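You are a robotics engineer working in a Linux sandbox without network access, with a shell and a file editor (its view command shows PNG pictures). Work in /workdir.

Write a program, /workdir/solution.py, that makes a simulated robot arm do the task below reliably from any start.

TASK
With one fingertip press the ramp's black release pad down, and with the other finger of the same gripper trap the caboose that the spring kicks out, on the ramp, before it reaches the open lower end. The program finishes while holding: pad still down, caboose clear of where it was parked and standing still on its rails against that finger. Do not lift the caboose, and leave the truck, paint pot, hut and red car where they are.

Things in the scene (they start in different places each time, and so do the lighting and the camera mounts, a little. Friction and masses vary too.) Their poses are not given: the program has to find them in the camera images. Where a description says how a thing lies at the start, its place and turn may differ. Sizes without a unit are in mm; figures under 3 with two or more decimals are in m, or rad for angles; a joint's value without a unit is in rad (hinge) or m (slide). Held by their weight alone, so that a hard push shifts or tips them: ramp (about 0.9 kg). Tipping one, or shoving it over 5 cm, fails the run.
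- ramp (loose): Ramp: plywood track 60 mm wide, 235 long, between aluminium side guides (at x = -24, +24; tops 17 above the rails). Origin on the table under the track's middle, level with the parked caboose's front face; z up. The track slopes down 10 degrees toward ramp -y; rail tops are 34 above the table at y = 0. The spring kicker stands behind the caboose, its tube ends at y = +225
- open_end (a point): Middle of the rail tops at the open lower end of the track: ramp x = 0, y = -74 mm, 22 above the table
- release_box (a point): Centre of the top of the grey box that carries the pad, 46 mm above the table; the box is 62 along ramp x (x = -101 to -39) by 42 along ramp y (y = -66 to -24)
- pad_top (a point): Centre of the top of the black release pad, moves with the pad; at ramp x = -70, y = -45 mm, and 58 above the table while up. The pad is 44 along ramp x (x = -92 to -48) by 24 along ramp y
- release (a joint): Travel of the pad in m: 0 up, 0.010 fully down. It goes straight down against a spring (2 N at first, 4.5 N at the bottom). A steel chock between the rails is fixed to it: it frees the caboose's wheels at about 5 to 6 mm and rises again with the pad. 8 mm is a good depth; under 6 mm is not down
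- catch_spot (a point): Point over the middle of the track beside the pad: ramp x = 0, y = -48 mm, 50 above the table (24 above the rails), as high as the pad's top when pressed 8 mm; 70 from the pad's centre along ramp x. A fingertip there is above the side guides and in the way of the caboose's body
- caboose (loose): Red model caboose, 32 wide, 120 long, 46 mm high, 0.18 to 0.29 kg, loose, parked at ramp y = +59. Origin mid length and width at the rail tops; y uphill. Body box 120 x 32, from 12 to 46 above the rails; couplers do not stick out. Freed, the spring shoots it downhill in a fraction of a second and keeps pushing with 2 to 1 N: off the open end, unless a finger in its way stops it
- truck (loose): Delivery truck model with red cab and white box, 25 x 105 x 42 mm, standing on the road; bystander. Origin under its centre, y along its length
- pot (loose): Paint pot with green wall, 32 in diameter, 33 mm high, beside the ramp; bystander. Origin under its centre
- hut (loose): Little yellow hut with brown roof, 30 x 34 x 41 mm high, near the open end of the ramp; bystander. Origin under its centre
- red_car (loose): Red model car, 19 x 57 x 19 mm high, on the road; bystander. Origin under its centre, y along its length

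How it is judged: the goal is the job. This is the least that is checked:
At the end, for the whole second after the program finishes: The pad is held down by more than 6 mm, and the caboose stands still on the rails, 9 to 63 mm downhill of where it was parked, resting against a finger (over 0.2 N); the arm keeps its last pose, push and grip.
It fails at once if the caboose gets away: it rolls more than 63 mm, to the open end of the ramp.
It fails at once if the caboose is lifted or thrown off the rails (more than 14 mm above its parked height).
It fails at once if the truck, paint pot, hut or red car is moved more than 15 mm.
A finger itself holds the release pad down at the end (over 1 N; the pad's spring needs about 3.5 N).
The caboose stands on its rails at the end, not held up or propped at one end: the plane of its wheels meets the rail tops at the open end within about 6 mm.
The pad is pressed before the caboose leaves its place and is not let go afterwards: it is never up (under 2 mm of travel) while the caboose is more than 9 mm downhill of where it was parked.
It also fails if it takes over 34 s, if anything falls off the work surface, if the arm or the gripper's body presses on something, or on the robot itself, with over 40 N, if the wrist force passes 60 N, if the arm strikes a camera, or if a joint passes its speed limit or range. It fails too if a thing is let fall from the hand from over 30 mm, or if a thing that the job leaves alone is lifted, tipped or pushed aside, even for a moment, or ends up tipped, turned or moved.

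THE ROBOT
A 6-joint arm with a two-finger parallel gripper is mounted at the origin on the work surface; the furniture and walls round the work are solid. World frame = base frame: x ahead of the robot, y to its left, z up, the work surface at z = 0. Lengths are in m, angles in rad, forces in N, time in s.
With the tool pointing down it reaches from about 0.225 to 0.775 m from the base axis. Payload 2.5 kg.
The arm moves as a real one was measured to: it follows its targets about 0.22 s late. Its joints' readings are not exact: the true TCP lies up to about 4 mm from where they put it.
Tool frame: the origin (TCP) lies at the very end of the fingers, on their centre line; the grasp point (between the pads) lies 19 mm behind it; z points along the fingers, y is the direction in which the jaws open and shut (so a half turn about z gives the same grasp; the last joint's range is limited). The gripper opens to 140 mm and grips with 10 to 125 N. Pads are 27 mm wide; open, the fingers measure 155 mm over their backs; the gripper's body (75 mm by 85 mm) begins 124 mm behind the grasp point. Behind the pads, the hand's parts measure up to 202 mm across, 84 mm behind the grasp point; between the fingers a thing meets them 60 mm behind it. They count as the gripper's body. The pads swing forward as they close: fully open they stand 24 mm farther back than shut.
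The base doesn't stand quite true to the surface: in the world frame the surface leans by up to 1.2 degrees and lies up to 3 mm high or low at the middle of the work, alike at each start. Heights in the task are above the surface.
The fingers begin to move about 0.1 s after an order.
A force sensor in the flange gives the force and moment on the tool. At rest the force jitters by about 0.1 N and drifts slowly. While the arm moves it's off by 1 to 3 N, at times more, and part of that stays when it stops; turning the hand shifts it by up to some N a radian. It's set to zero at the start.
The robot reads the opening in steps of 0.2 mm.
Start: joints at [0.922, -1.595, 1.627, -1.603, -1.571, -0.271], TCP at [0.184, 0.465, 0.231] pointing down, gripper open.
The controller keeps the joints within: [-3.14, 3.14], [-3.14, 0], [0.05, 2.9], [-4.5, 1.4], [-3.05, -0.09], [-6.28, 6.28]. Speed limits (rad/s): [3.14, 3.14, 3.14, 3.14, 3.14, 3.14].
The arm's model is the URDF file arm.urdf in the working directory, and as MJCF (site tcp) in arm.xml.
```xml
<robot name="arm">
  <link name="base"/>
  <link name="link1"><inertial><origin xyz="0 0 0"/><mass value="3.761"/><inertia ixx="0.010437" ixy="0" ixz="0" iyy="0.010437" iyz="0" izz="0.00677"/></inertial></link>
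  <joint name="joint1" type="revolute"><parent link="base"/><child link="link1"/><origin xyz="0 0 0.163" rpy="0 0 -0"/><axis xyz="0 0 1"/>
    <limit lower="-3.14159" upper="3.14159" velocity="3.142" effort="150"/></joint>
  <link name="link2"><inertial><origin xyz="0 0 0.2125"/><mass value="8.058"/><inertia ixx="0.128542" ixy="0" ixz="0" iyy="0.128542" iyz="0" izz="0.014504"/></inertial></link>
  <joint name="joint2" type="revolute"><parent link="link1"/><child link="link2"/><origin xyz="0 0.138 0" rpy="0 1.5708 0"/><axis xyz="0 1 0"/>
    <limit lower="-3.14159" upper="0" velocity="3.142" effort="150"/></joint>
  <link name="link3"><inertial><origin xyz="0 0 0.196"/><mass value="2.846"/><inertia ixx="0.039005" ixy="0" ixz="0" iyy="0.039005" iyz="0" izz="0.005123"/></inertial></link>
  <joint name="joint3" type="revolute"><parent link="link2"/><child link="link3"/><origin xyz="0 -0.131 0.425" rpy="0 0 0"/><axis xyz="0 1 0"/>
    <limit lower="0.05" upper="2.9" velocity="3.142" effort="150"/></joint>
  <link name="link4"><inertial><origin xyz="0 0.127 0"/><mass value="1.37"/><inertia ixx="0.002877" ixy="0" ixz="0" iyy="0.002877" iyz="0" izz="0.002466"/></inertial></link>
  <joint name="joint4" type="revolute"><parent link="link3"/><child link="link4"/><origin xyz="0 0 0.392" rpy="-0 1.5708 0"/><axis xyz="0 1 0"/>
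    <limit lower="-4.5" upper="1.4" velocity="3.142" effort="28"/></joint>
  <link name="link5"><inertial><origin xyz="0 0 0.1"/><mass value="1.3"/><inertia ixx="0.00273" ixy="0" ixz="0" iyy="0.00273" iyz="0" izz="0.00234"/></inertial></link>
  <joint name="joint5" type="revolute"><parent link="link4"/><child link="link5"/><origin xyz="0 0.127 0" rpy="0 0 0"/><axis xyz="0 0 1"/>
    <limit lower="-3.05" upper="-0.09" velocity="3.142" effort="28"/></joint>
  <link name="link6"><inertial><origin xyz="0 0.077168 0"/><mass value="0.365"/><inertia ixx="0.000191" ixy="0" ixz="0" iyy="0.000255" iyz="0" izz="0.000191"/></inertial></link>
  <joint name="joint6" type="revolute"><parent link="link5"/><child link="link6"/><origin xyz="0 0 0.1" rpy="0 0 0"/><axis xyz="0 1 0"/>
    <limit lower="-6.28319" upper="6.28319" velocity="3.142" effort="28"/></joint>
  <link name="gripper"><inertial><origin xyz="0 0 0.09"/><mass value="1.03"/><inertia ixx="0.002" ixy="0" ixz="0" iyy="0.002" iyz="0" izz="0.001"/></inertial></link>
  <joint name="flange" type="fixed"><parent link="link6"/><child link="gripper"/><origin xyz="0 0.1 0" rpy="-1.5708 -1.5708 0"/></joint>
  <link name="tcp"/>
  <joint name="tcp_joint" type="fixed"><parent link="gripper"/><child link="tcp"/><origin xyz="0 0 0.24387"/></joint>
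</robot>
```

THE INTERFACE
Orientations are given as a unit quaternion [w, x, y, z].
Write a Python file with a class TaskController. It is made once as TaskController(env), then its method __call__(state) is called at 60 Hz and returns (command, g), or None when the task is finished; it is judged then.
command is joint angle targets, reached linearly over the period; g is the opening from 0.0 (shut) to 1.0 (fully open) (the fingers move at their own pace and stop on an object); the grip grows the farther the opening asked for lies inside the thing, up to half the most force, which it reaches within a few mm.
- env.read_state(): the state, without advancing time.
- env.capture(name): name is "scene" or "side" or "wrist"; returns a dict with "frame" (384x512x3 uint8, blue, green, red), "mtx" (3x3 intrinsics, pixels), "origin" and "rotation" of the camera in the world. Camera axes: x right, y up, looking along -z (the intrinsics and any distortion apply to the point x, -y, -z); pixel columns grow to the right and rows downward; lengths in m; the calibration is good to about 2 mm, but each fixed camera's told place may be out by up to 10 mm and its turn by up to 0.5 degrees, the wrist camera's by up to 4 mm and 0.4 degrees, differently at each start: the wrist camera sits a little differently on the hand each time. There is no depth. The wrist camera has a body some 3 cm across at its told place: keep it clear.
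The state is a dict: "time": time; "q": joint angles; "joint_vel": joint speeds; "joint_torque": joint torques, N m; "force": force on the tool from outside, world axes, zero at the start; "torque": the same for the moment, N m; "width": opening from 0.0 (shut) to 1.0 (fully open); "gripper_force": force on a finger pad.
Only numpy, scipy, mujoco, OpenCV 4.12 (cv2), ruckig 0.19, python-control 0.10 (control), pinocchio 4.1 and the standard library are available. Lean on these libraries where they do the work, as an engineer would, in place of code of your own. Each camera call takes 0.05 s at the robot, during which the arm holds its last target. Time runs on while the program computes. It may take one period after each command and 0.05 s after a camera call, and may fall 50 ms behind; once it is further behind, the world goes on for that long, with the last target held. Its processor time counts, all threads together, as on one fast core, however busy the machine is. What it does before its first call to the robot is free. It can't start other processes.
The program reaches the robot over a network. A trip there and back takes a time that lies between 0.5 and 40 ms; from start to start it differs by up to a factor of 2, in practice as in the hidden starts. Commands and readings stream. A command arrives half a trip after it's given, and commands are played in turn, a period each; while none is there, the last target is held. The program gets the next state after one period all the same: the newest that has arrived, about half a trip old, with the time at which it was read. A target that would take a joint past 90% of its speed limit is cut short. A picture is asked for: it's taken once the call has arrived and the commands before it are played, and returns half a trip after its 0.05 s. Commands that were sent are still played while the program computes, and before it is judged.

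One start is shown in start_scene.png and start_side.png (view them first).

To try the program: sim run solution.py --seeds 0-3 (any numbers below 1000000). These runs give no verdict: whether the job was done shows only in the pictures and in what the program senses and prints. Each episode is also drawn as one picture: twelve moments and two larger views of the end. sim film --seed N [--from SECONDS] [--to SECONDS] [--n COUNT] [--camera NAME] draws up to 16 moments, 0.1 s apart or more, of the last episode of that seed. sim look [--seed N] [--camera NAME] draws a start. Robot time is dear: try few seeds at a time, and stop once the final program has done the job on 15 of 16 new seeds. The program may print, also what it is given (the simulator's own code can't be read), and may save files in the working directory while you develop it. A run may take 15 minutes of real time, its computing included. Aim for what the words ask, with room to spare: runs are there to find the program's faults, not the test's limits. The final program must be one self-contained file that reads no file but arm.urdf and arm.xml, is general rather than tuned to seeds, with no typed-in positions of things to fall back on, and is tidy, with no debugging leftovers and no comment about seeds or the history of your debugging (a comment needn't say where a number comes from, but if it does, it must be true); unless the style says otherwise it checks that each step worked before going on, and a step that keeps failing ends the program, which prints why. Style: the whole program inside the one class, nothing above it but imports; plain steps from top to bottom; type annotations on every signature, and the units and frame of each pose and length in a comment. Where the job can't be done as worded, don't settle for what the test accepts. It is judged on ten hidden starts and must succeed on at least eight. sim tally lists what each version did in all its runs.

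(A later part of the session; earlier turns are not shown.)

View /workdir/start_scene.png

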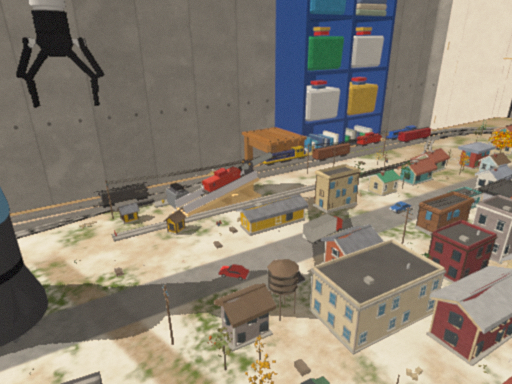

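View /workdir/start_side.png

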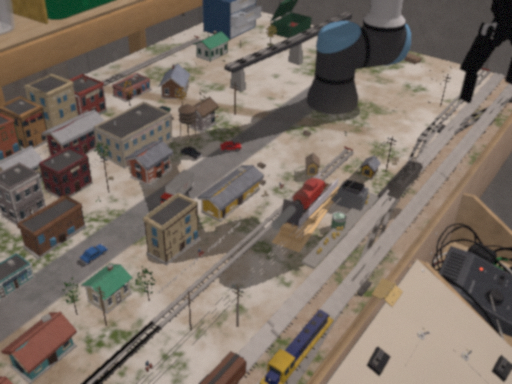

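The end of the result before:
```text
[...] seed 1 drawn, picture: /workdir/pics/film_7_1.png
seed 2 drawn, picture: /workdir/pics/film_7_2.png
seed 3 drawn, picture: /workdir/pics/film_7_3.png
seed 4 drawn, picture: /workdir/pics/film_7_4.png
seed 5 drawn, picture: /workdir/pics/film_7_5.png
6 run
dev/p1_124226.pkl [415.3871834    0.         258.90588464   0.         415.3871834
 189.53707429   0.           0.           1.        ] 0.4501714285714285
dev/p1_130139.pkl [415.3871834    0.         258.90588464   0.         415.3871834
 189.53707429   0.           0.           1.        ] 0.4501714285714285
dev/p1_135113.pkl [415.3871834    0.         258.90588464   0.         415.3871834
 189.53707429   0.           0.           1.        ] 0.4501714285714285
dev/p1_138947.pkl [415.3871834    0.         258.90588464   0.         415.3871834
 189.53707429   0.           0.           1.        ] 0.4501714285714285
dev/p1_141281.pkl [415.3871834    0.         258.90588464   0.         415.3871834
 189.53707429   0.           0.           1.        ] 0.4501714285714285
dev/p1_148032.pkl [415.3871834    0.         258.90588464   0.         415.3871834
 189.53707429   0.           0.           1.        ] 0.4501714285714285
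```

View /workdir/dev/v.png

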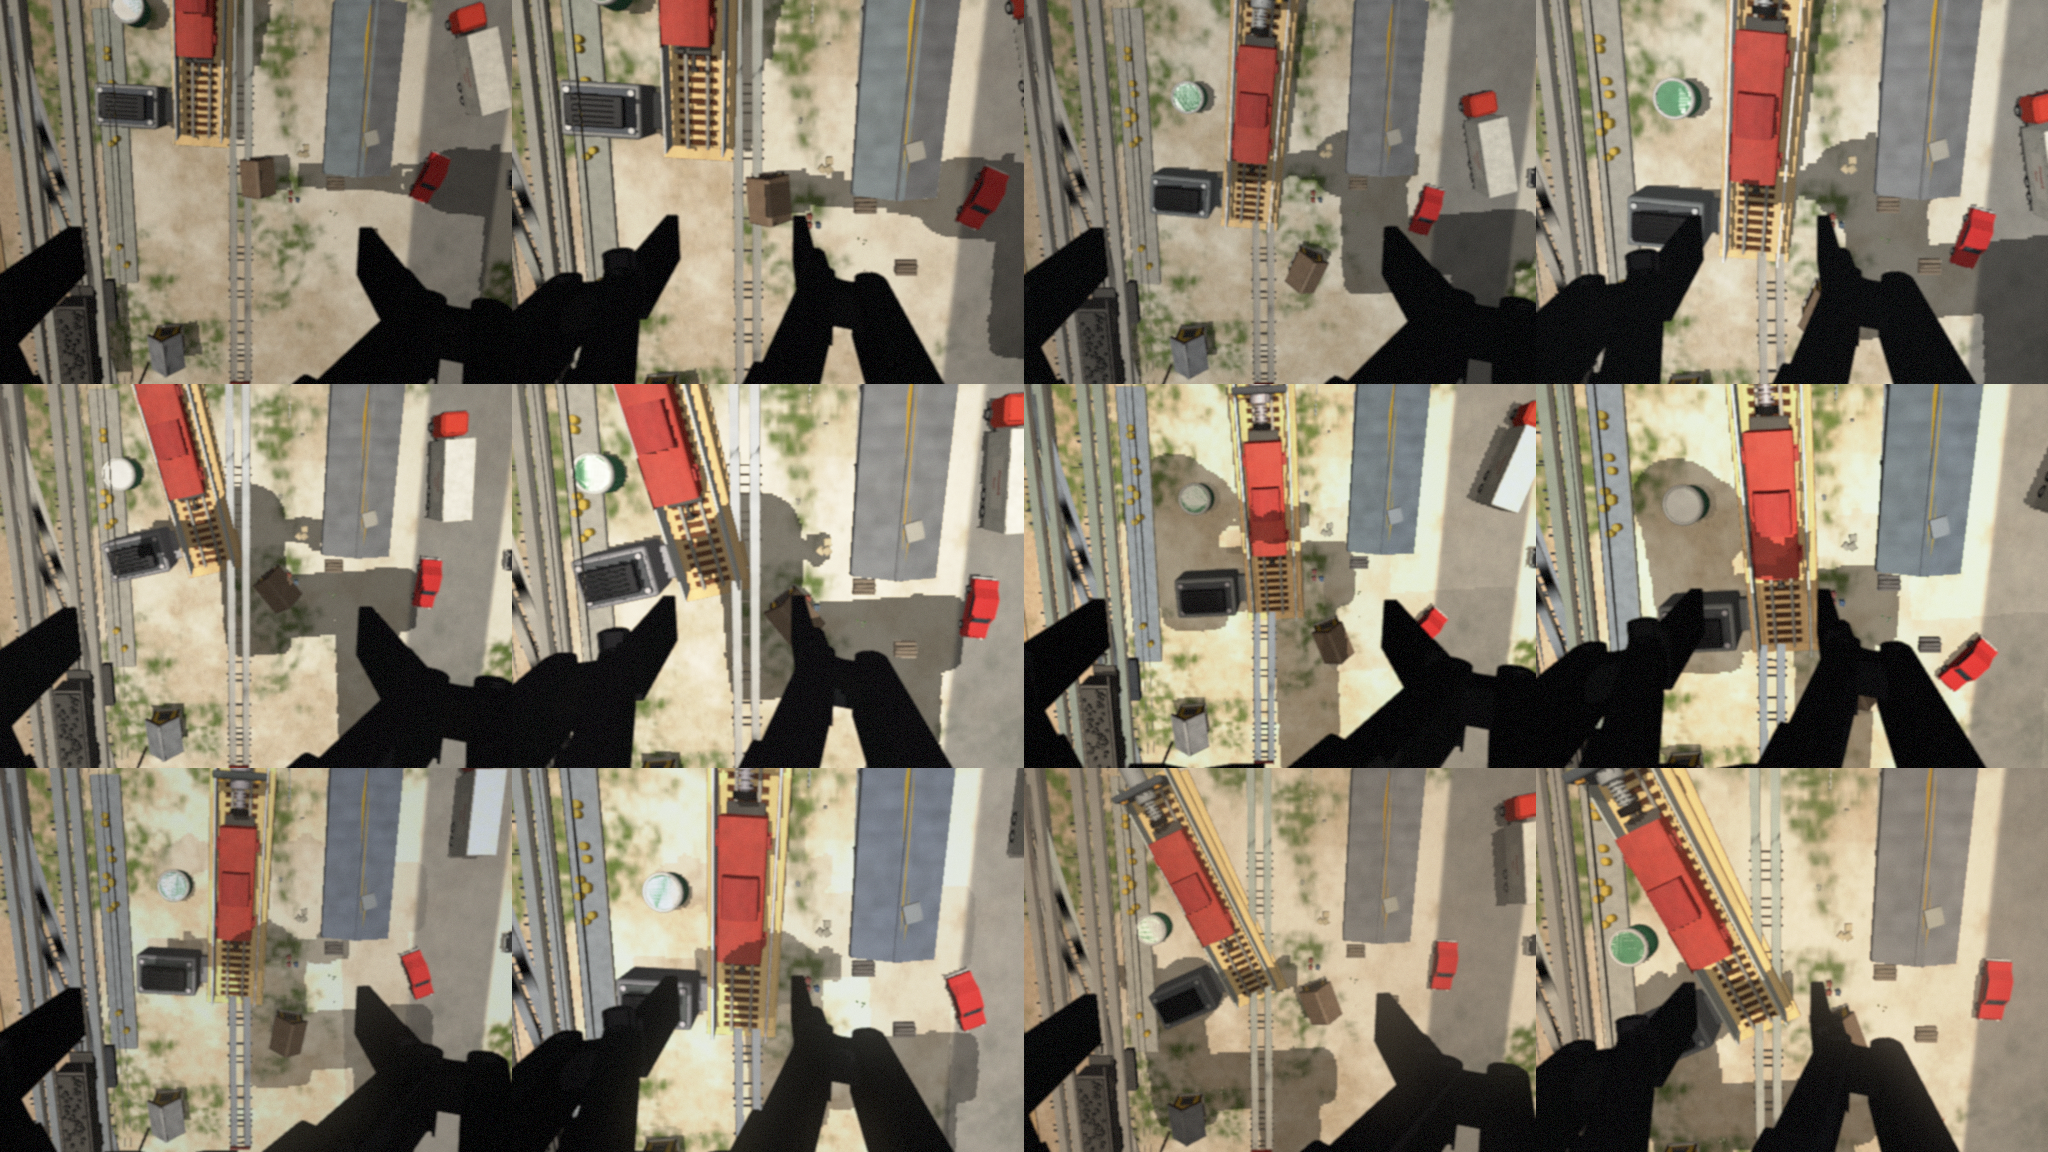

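```bash
cd /workdir; cat > dev/c.py <<'E'
import pickle,glob,cv2,numpy as np
fs=sorted(glob.glob('dev/p1_*.pkl')); S=[pickle.load(open(f,'rb'))[0] for f in fs]
z=lambda im,x,y:cv2.resize(im[y:y+280,x:x+260],None,fx=3,fy=3,interpolation=cv2.INTER_CUBIC)
cv2.imwrite('dev/v.png',np.vstack([np.hstack([z(S[0][3][2]['frame'],30,0),z(S[1][3][2]['frame'],90,0)]),np.hstack([z(S[2][3][2]['frame'],40,0),z(S[5][2][2]['frame'],60,0)])]))
cv2.imwrite('dev/w.png',np.vstack([np.hstack([S[i][k][2]['frame'] for i in (j,j+1) for k in (0,1)]) for j in (0,2,4)]))
E
python dev/c.py
```

View /workdir/dev/v.png

View /workdir/dev/w.png

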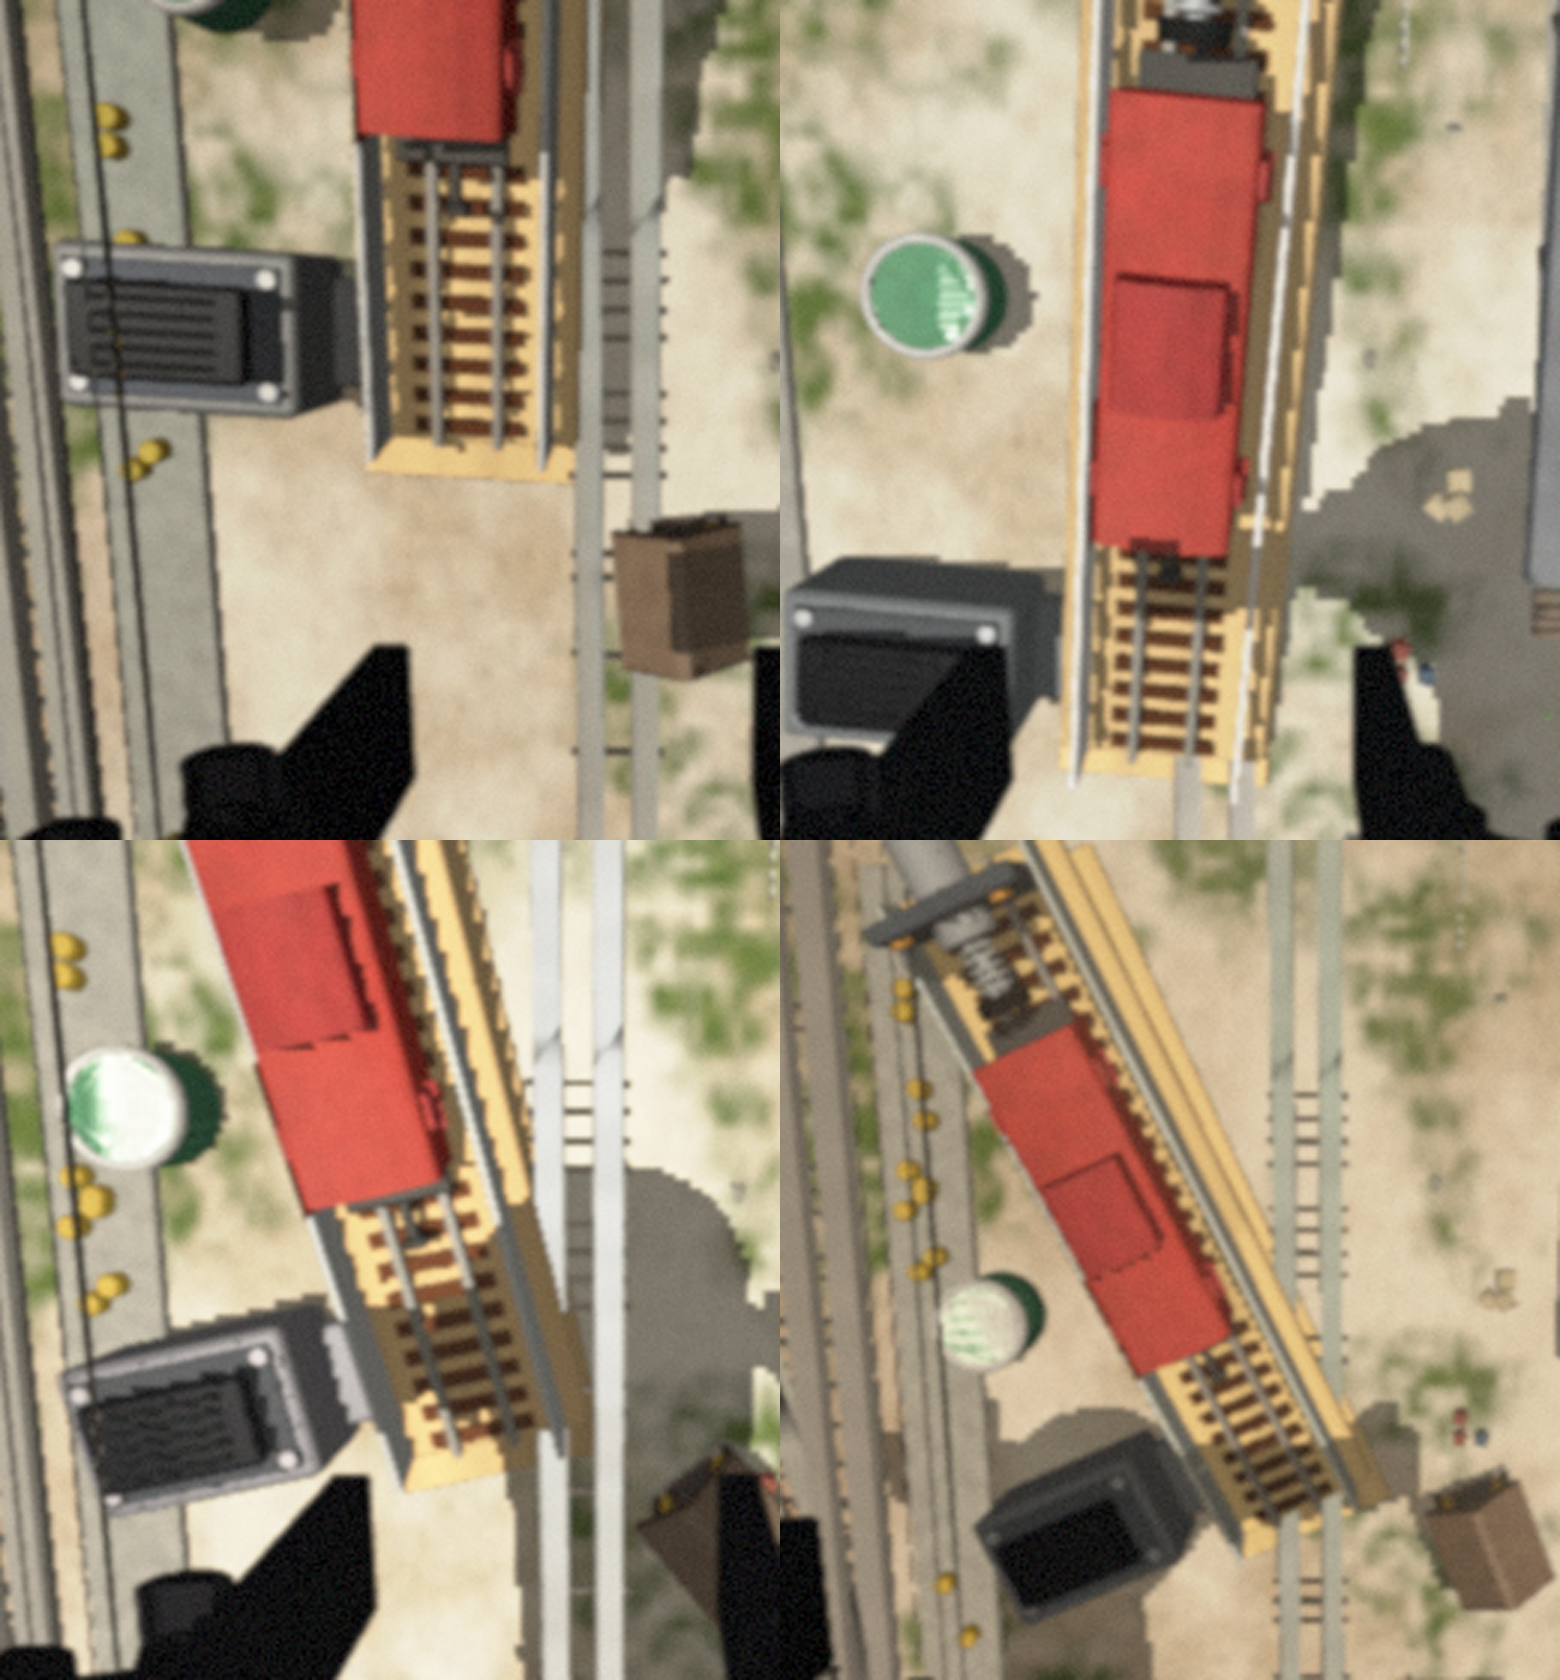

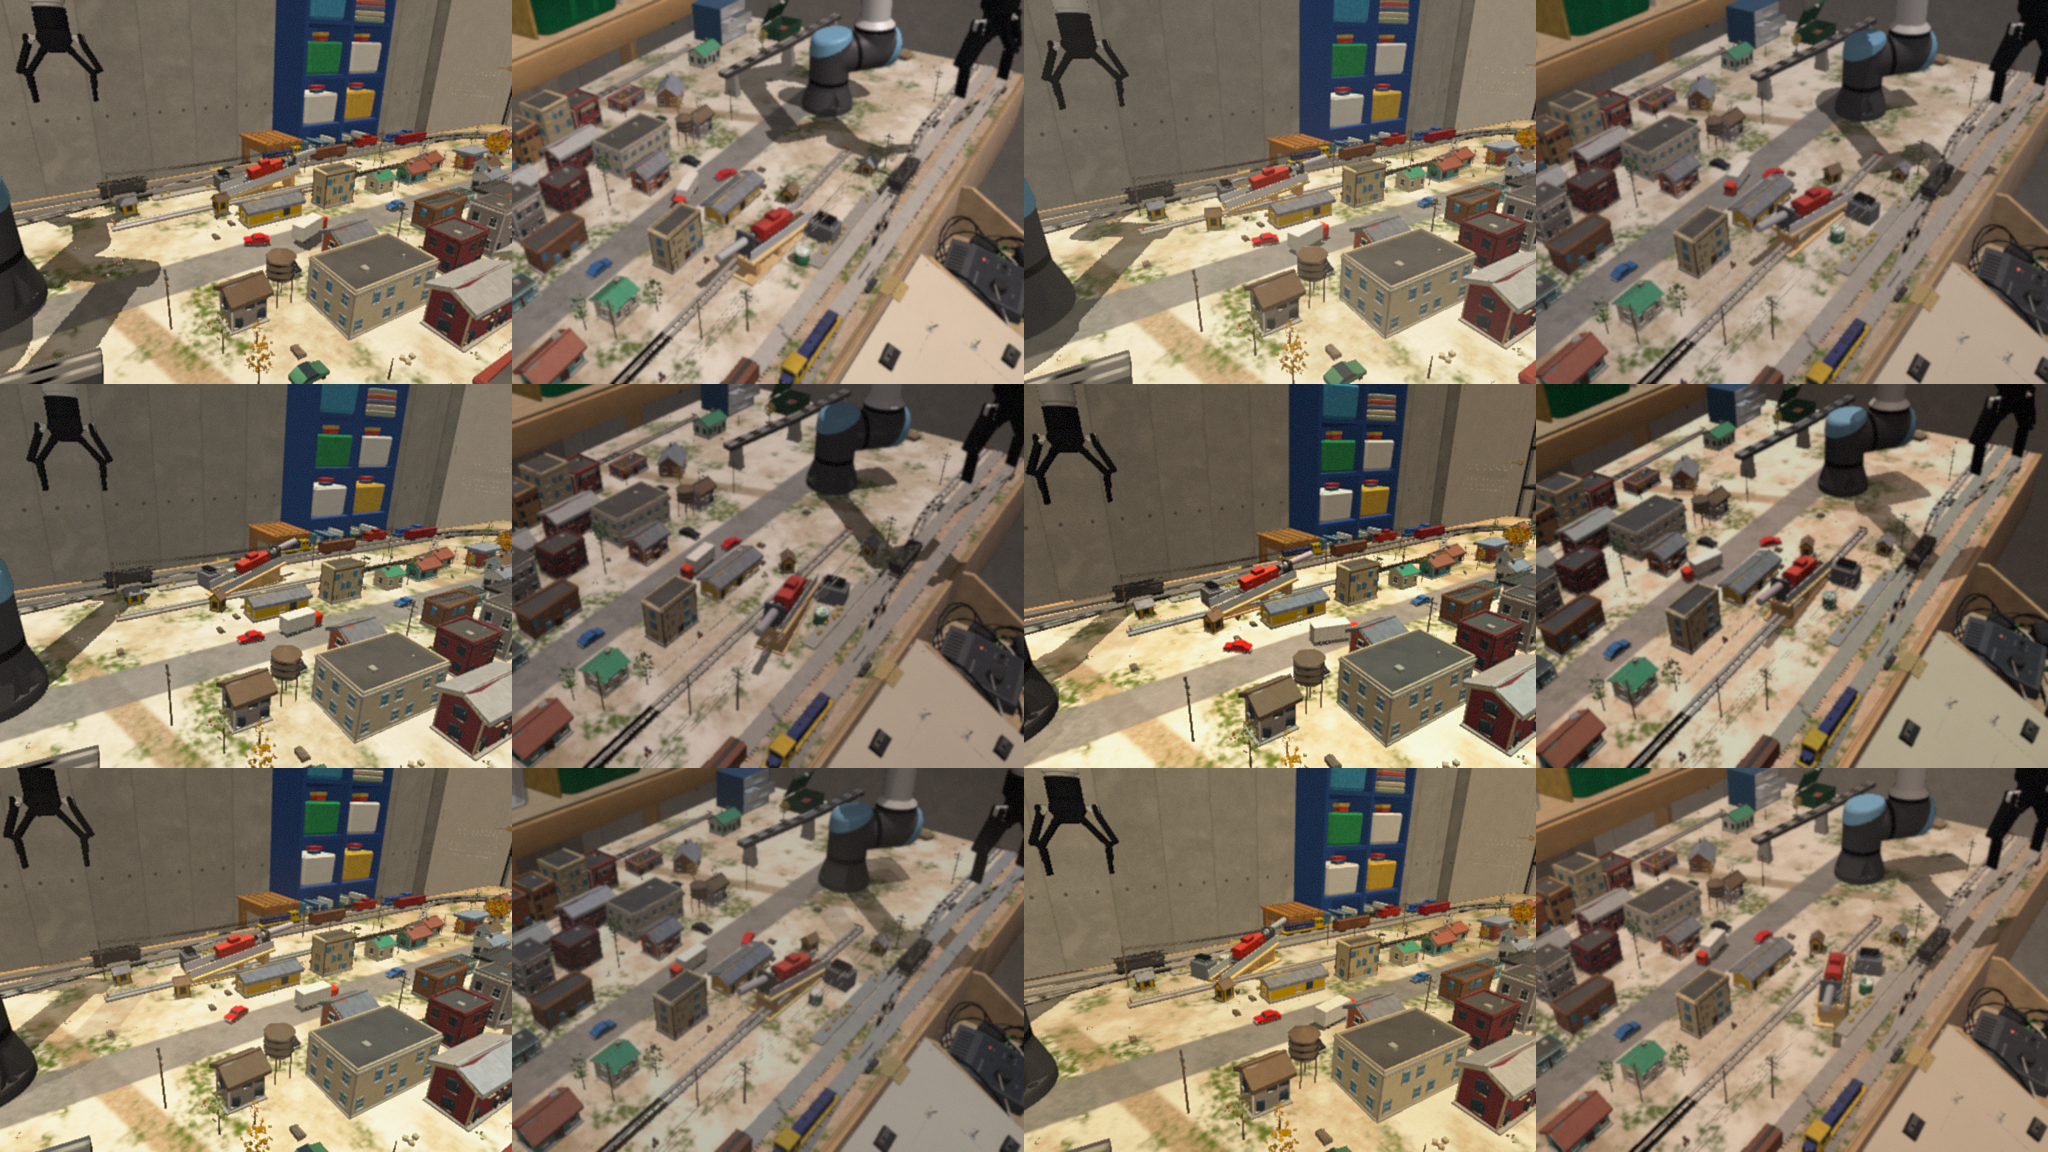

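```bash
cd /workdir; cat > dev/d.py <<'E'
import pickle,glob,cv2,numpy as np,mujoco
from scipy.spatial.transform import Rotation as Ro
np.set_printoptions(precision=4,suppress=True,linewidth=150)
fs=sorted(glob.glob('dev/p1_*.pkl')); A=[pickle.load(open(f,'rb')) for f in fs]
m=mujoco.MjModel.from_xml_path('arm.xml'); d=mujoco.MjData(m)
for sh,log in A:
    for n,st,c in sh[2:]:
        d.qpos[:]=st['q']; mujoco.mj_kinematics(m,d); R=d.site_xmat[0].reshape(3,3); p=d.site_xpos[0]
        print(p,R.T@(c['origin']-p),Ro.from_matrix(R.T@Ro.from_quat(c['rotation'],scalar_first=True).as_matrix()).as_euler('xyz',degrees=True),st['force'])
sh=A[0][0]
z=lambda im:cv2.resize(im[0:300,20:180],None,fx=4,fy=4,interpolation=cv2.INTER_CUBIC)
cv2.imwrite('dev/v.png',np.hstack([z(sh[2][2]['frame']),z(sh[3][2]['frame'])]))
# red masks
def red(im):
    h=cv2.cvtColor(cv2.GaussianBlur(im,(3,3),0),cv2.COLOR_BGR2HSV).astype(int)
    return ((h[...,0]<7)|(h[...,0]>170))&(h[...,1]>130)&(h[...,2]>50)
cv2.imwrite('dev/w.png',np.vstack([np.hstack([np.where(red(s[k][2]['frame'])[...,None],255,s[k][2]['frame']//3) for k in range(4)]) for s,_ in A]).astype(np.uint8))
E
python dev/d.py
```

View /workdir/dev/v.png

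View /workdir/dev/w.png

```text
[0.48   0.1701 0.23  ] [ 0.0757  0.0205 -0.2246] [166.7453  -0.0359  89.9892] [-1.6075 -0.9859 -0.3039]
[0.48 0.17 0.14] [ 0.0757  0.0205 -0.2246] [166.7446  -0.038   89.9844] [-0.8904 -1.5401  1.1814]
[0.48 0.17 0.23] [ 0.0757  0.0205 -0.2246] [166.7451  -0.0393  89.9885] [ 5.9314 -5.8106 -0.7887]
[0.48   0.17   0.1401] [ 0.0757  0.0205 -0.2246] [166.7439  -0.0379  89.9878] [ 6.036  -5.3965 -0.2568]
[0.48   0.1701 0.23  ] [ 0.0757  0.0205 -0.2246] [166.7461  -0.0353  89.9899] [ 0.0427 -1.879  -1.0306]
[0.48 0.17 0.14] [ 0.0757  0.0205 -0.2246] [166.7467  -0.0374  89.9844] [-0.0571 -1.9609  0.0889]
[0.48 0.17 0.23] [ 0.0757  0.0205 -0.2246] [166.7444  -0.0386  89.9883] [ 3.4517 -1.14    0.3391]
[0.48 0.17 0.14] [ 0.0757  0.0205 -0.2246] [166.7481  -0.0382  89.9885] [ 3.8151 -1.5987  0.7475]
[0.48 0.17 0.23] [ 0.0757  0.0205 -0.2246] [166.7472  -0.0381  89.9885] [0.1028 5.3261 0.3578]
[0.48   0.17   0.1401] [ 0.0757  0.0205 -0.2246] [166.7445  -0.0393  89.9871] [0.7875 4.0613 0.6355]
[0.48   0.1701 0.23  ] [ 0.0757  0.0205 -0.2246] [166.7397  -0.0376  89.991 ] [-6.0719  0.81   -0.6193]
[0.48   0.17   0.1401] [ 0.0757  0.0205 -0.2246] [166.7433  -0.0372  89.9851] [-5.9508  0.3557 -0.1328]
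```

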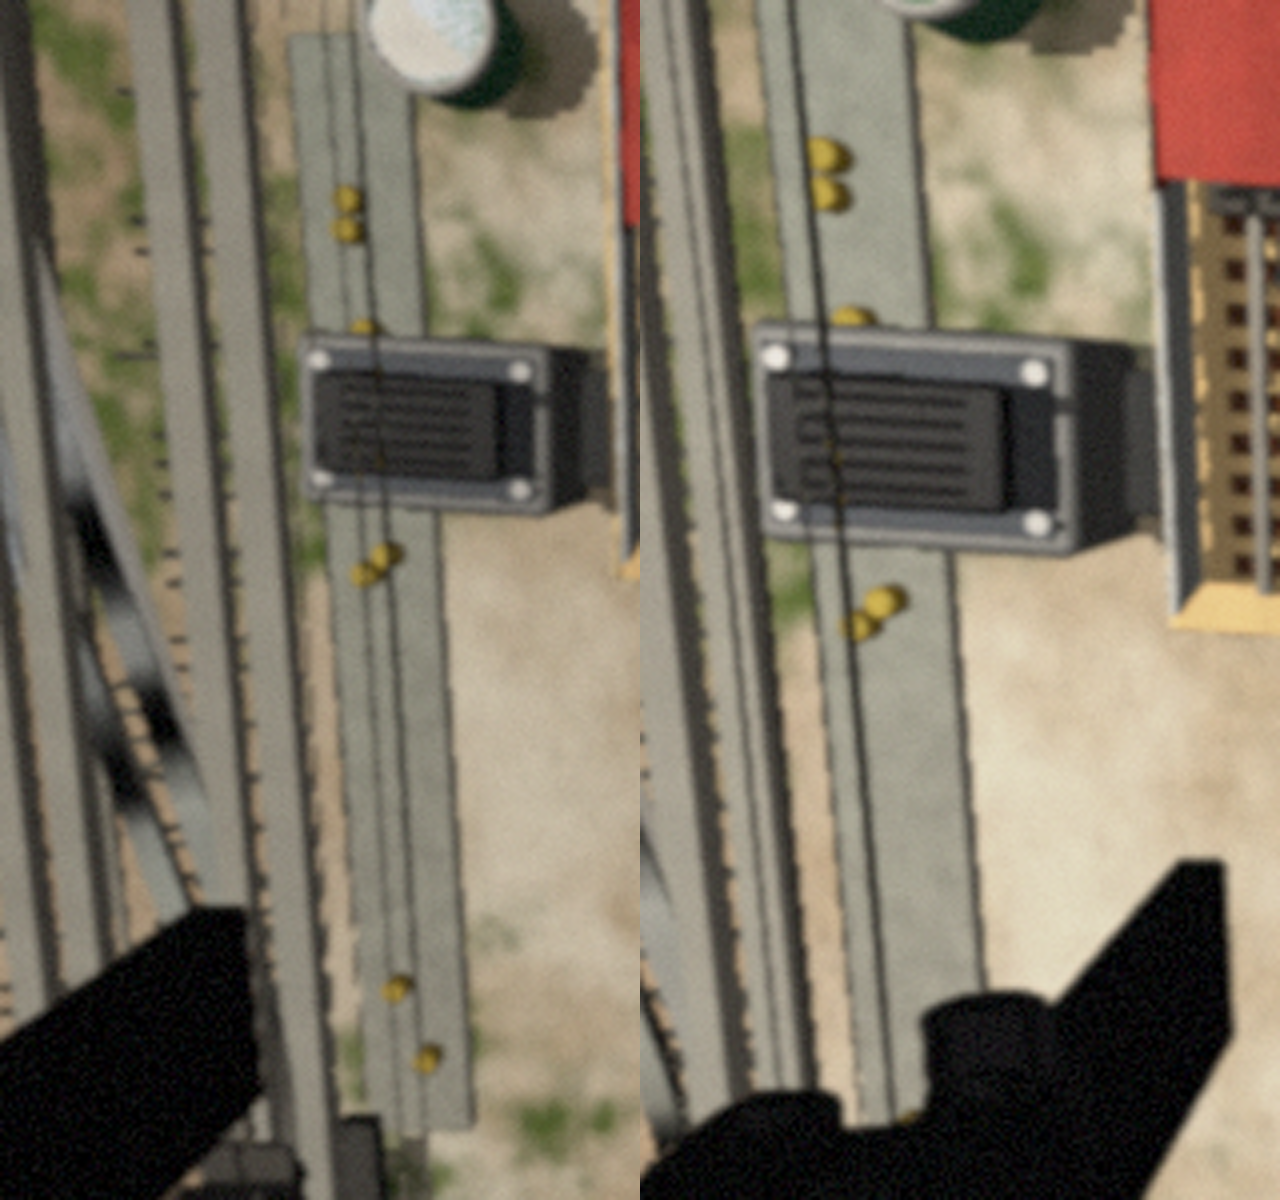

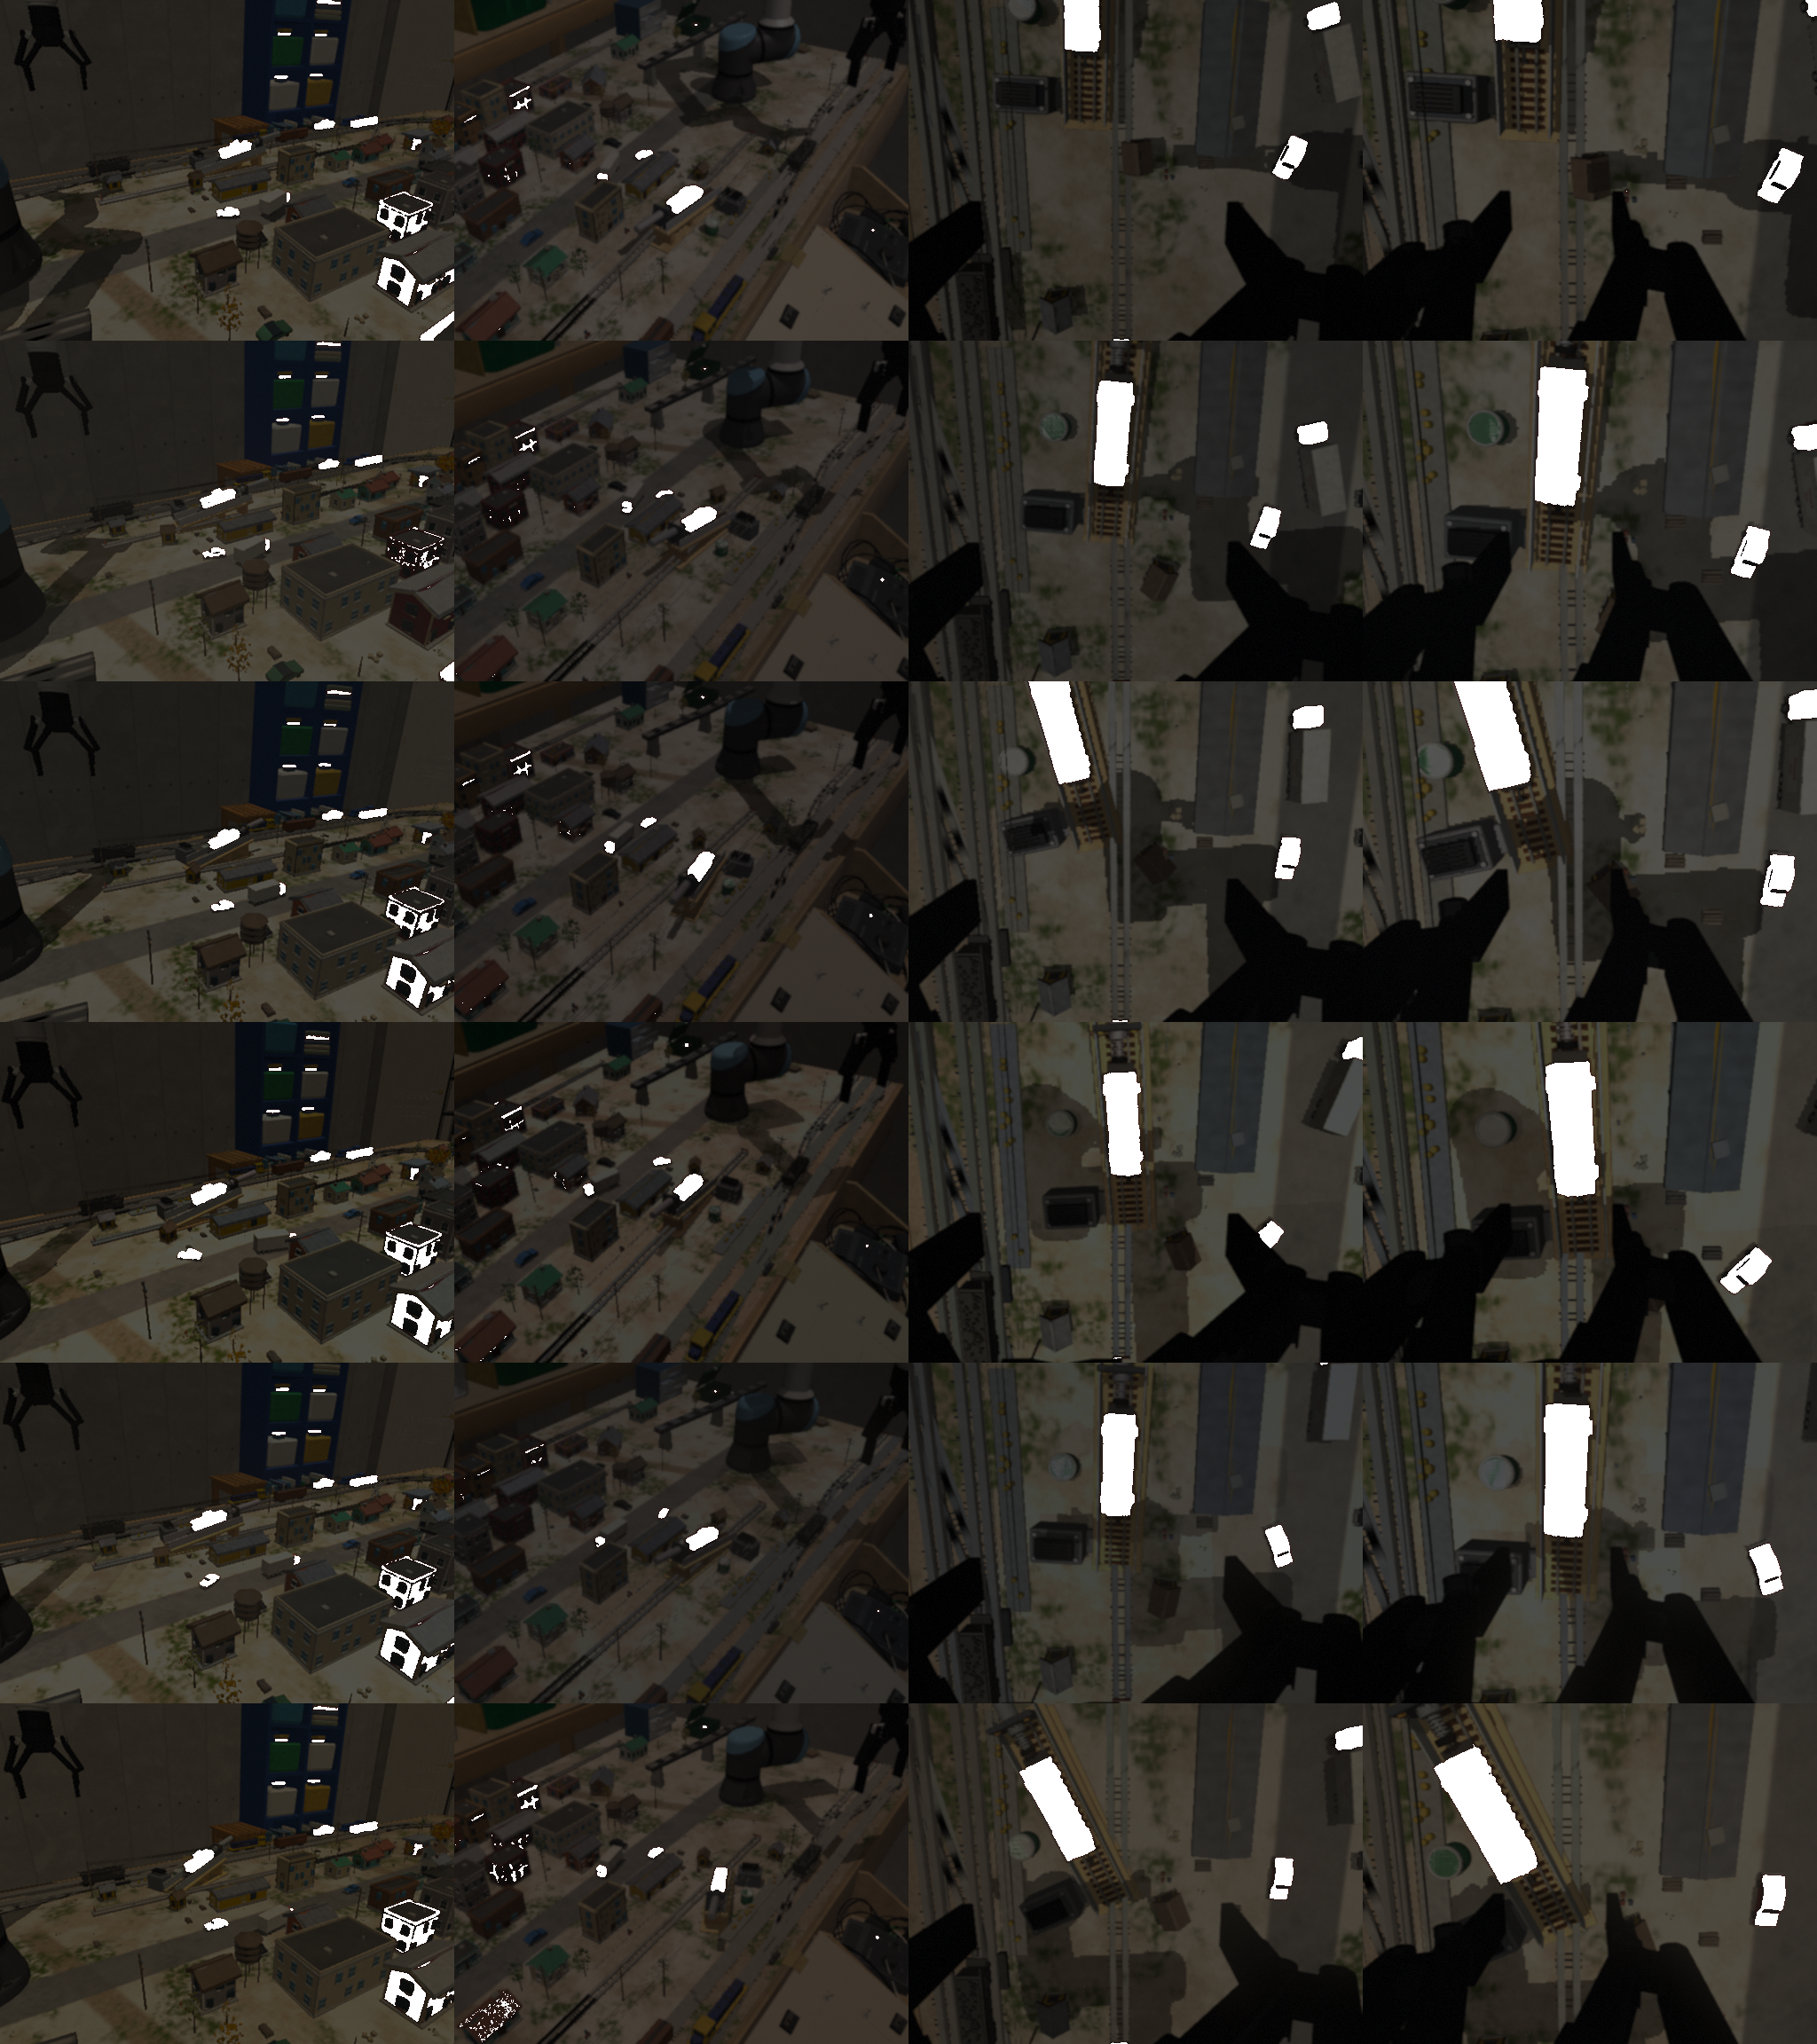

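```bash
cd /workdir; cat > dev/e.py <<'E'
import pickle,glob,cv2,numpy as np,itertools
from scipy.spatial.transform import Rotation as Ro
from scipy.optimize import least_squares
np.set_printoptions(precision=4,suppress=True,linewidth=150)
fs=sorted(glob.glob('dev/p1_*.pkl')); A=[pickle.load(open(f,'rb'))[0] for f in fs]
def red(im):
    h=cv2.cvtColor(cv2.GaussianBlur(im,(3,3),0),cv2.COLOR_BGR2HSV).astype(int)
    return (((h[...,0]<7)|(h[...,0]>170))&(h[...,1]>130)&(h[...,2]>50)).astype(np.uint8)
def proj(c,P):
    x=(P-c['origin'])@Ro.from_quat(c['rotation'],scalar_first=True).as_matrix()*[1,-1,-1]@c['mtx'].T
    return x[:,:2]/x[:,2:]
def W(pose,P): return Ro.from_euler('z',pose[3]).apply(P)+pose[:3]
def model(s):
    P=np.array(list(itertools.product((-s[0],s[0]),(s[1],s[2]),(.015,s[3]))))
    return Ro.from_euler('x',10,degrees=True).apply(P)+[0,.059,.0444]
def res(c,pts,pose,s):
    h=cv2.convexHull(proj(c,W(pose,model(s))).astype(np.float32),returnPoints=False)[:,0]; h=proj(c,W(pose,model(s)))[h]
    e=np.roll(h,-1,0)-h; n=np.c_[e[:,1],-e[:,0]]/np.linalg.norm(e,axis=1)[:,None]
    return (pts@n.T-(n*h).sum(1)).max(1)+.5
def cont(c):
    k=max(cv2.findContours(red(c['frame']),cv2.RETR_EXTERNAL,cv2.CHAIN_APPROX_NONE)[0],key=cv2.contourArea)[:,0].astype(float)
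    return k[k[:,1]>1]
V=[[(c,cont(c)) for n,_,c in sh[2:]] for sh in A]
P=[]
s=[.016,-.047,.047,.038]
for v in V:
    c,k=v[0]; r=Ro.from_quat(c['rotation'],scalar_first=True).apply(np.linalg.solve(c['mtx'],[*k.mean(0),1])*[1,-1,-1]); p=c['origin']+r*(.08-c['origin'][2])/r[2]
    P.append(least_squares(lambda x:np.concatenate([res(c,k,x,s) for c,k in v]),[p[0]-.05,p[1],0,-1.4],loss='soft_l1',x_scale=[1,1,1,10]).x)
f=lambda x:np.concatenate([res(c,k,x[2+4*i:6+4*i],[x[0],-x[1],x[1],.038]) for i,v in enumerate(V) for c,k in v])
r=least_squares(f,np.r_[.016,.047,np.ravel(P)],loss='soft_l1'); print(r.x[:2],r.x[2:].reshape(-1,4),r.fun.std())
ims=[]
for i,v in enumerate(V):
    pose=r.x[2+4*i:6+4*i]; c=v[0 if i in(3,5,4,1) else 1][0]
    im=cv2.resize(c['frame'],None,fx=3,fy=3,interpolation=cv2.INTER_CUBIC)
    def L(P,col): cv2.polylines(im,[np.round((proj(c,W(pose,np.array(P)/1000.))+.5)*3-.5).astype(np.int32)],True,col,1)
    L([(-101,-66,46),(-39,-66,46),(-39,-24,46),(-101,-24,46)],(0,255,0)); L([(-92,-57,58),(-48,-57,58),(-48,-33,58),(-92,-33,58)],(0,255,255))
    for x in(-24,24): L([(x,-74,38.2),(x,150,77.7)],(255,0,0))
    L([(-10,-74,22),(10,-74,22)],(255,0,255))
    L(model([r.x[0],-r.x[1],r.x[1],.038])[[1,3,7,5]]*1000,(255,255,0))
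    ims.append(im[:780,130:830])
cv2.imwrite('dev/v.png',np.vstack([np.hstack(ims[:3]),np.hstack(ims[3:])]))
E
python dev/e.py
```

View /workdir/dev/v.png

```text
[0.0159 0.0508] [[ 0.583   0.2072  0.0002 -1.6312]
 [ 0.4893  0.1808  0.002  -1.671 ]
 [ 0.5352  0.2156 -0.0025 -1.3663]
 [ 0.4802  0.1627 -0.0005 -1.524 ]
 [ 0.4795  0.1741 -0.0031 -1.6341]
 [ 0.4807  0.2096 -0.0013 -1.1593]] 1.0532732791982429
```

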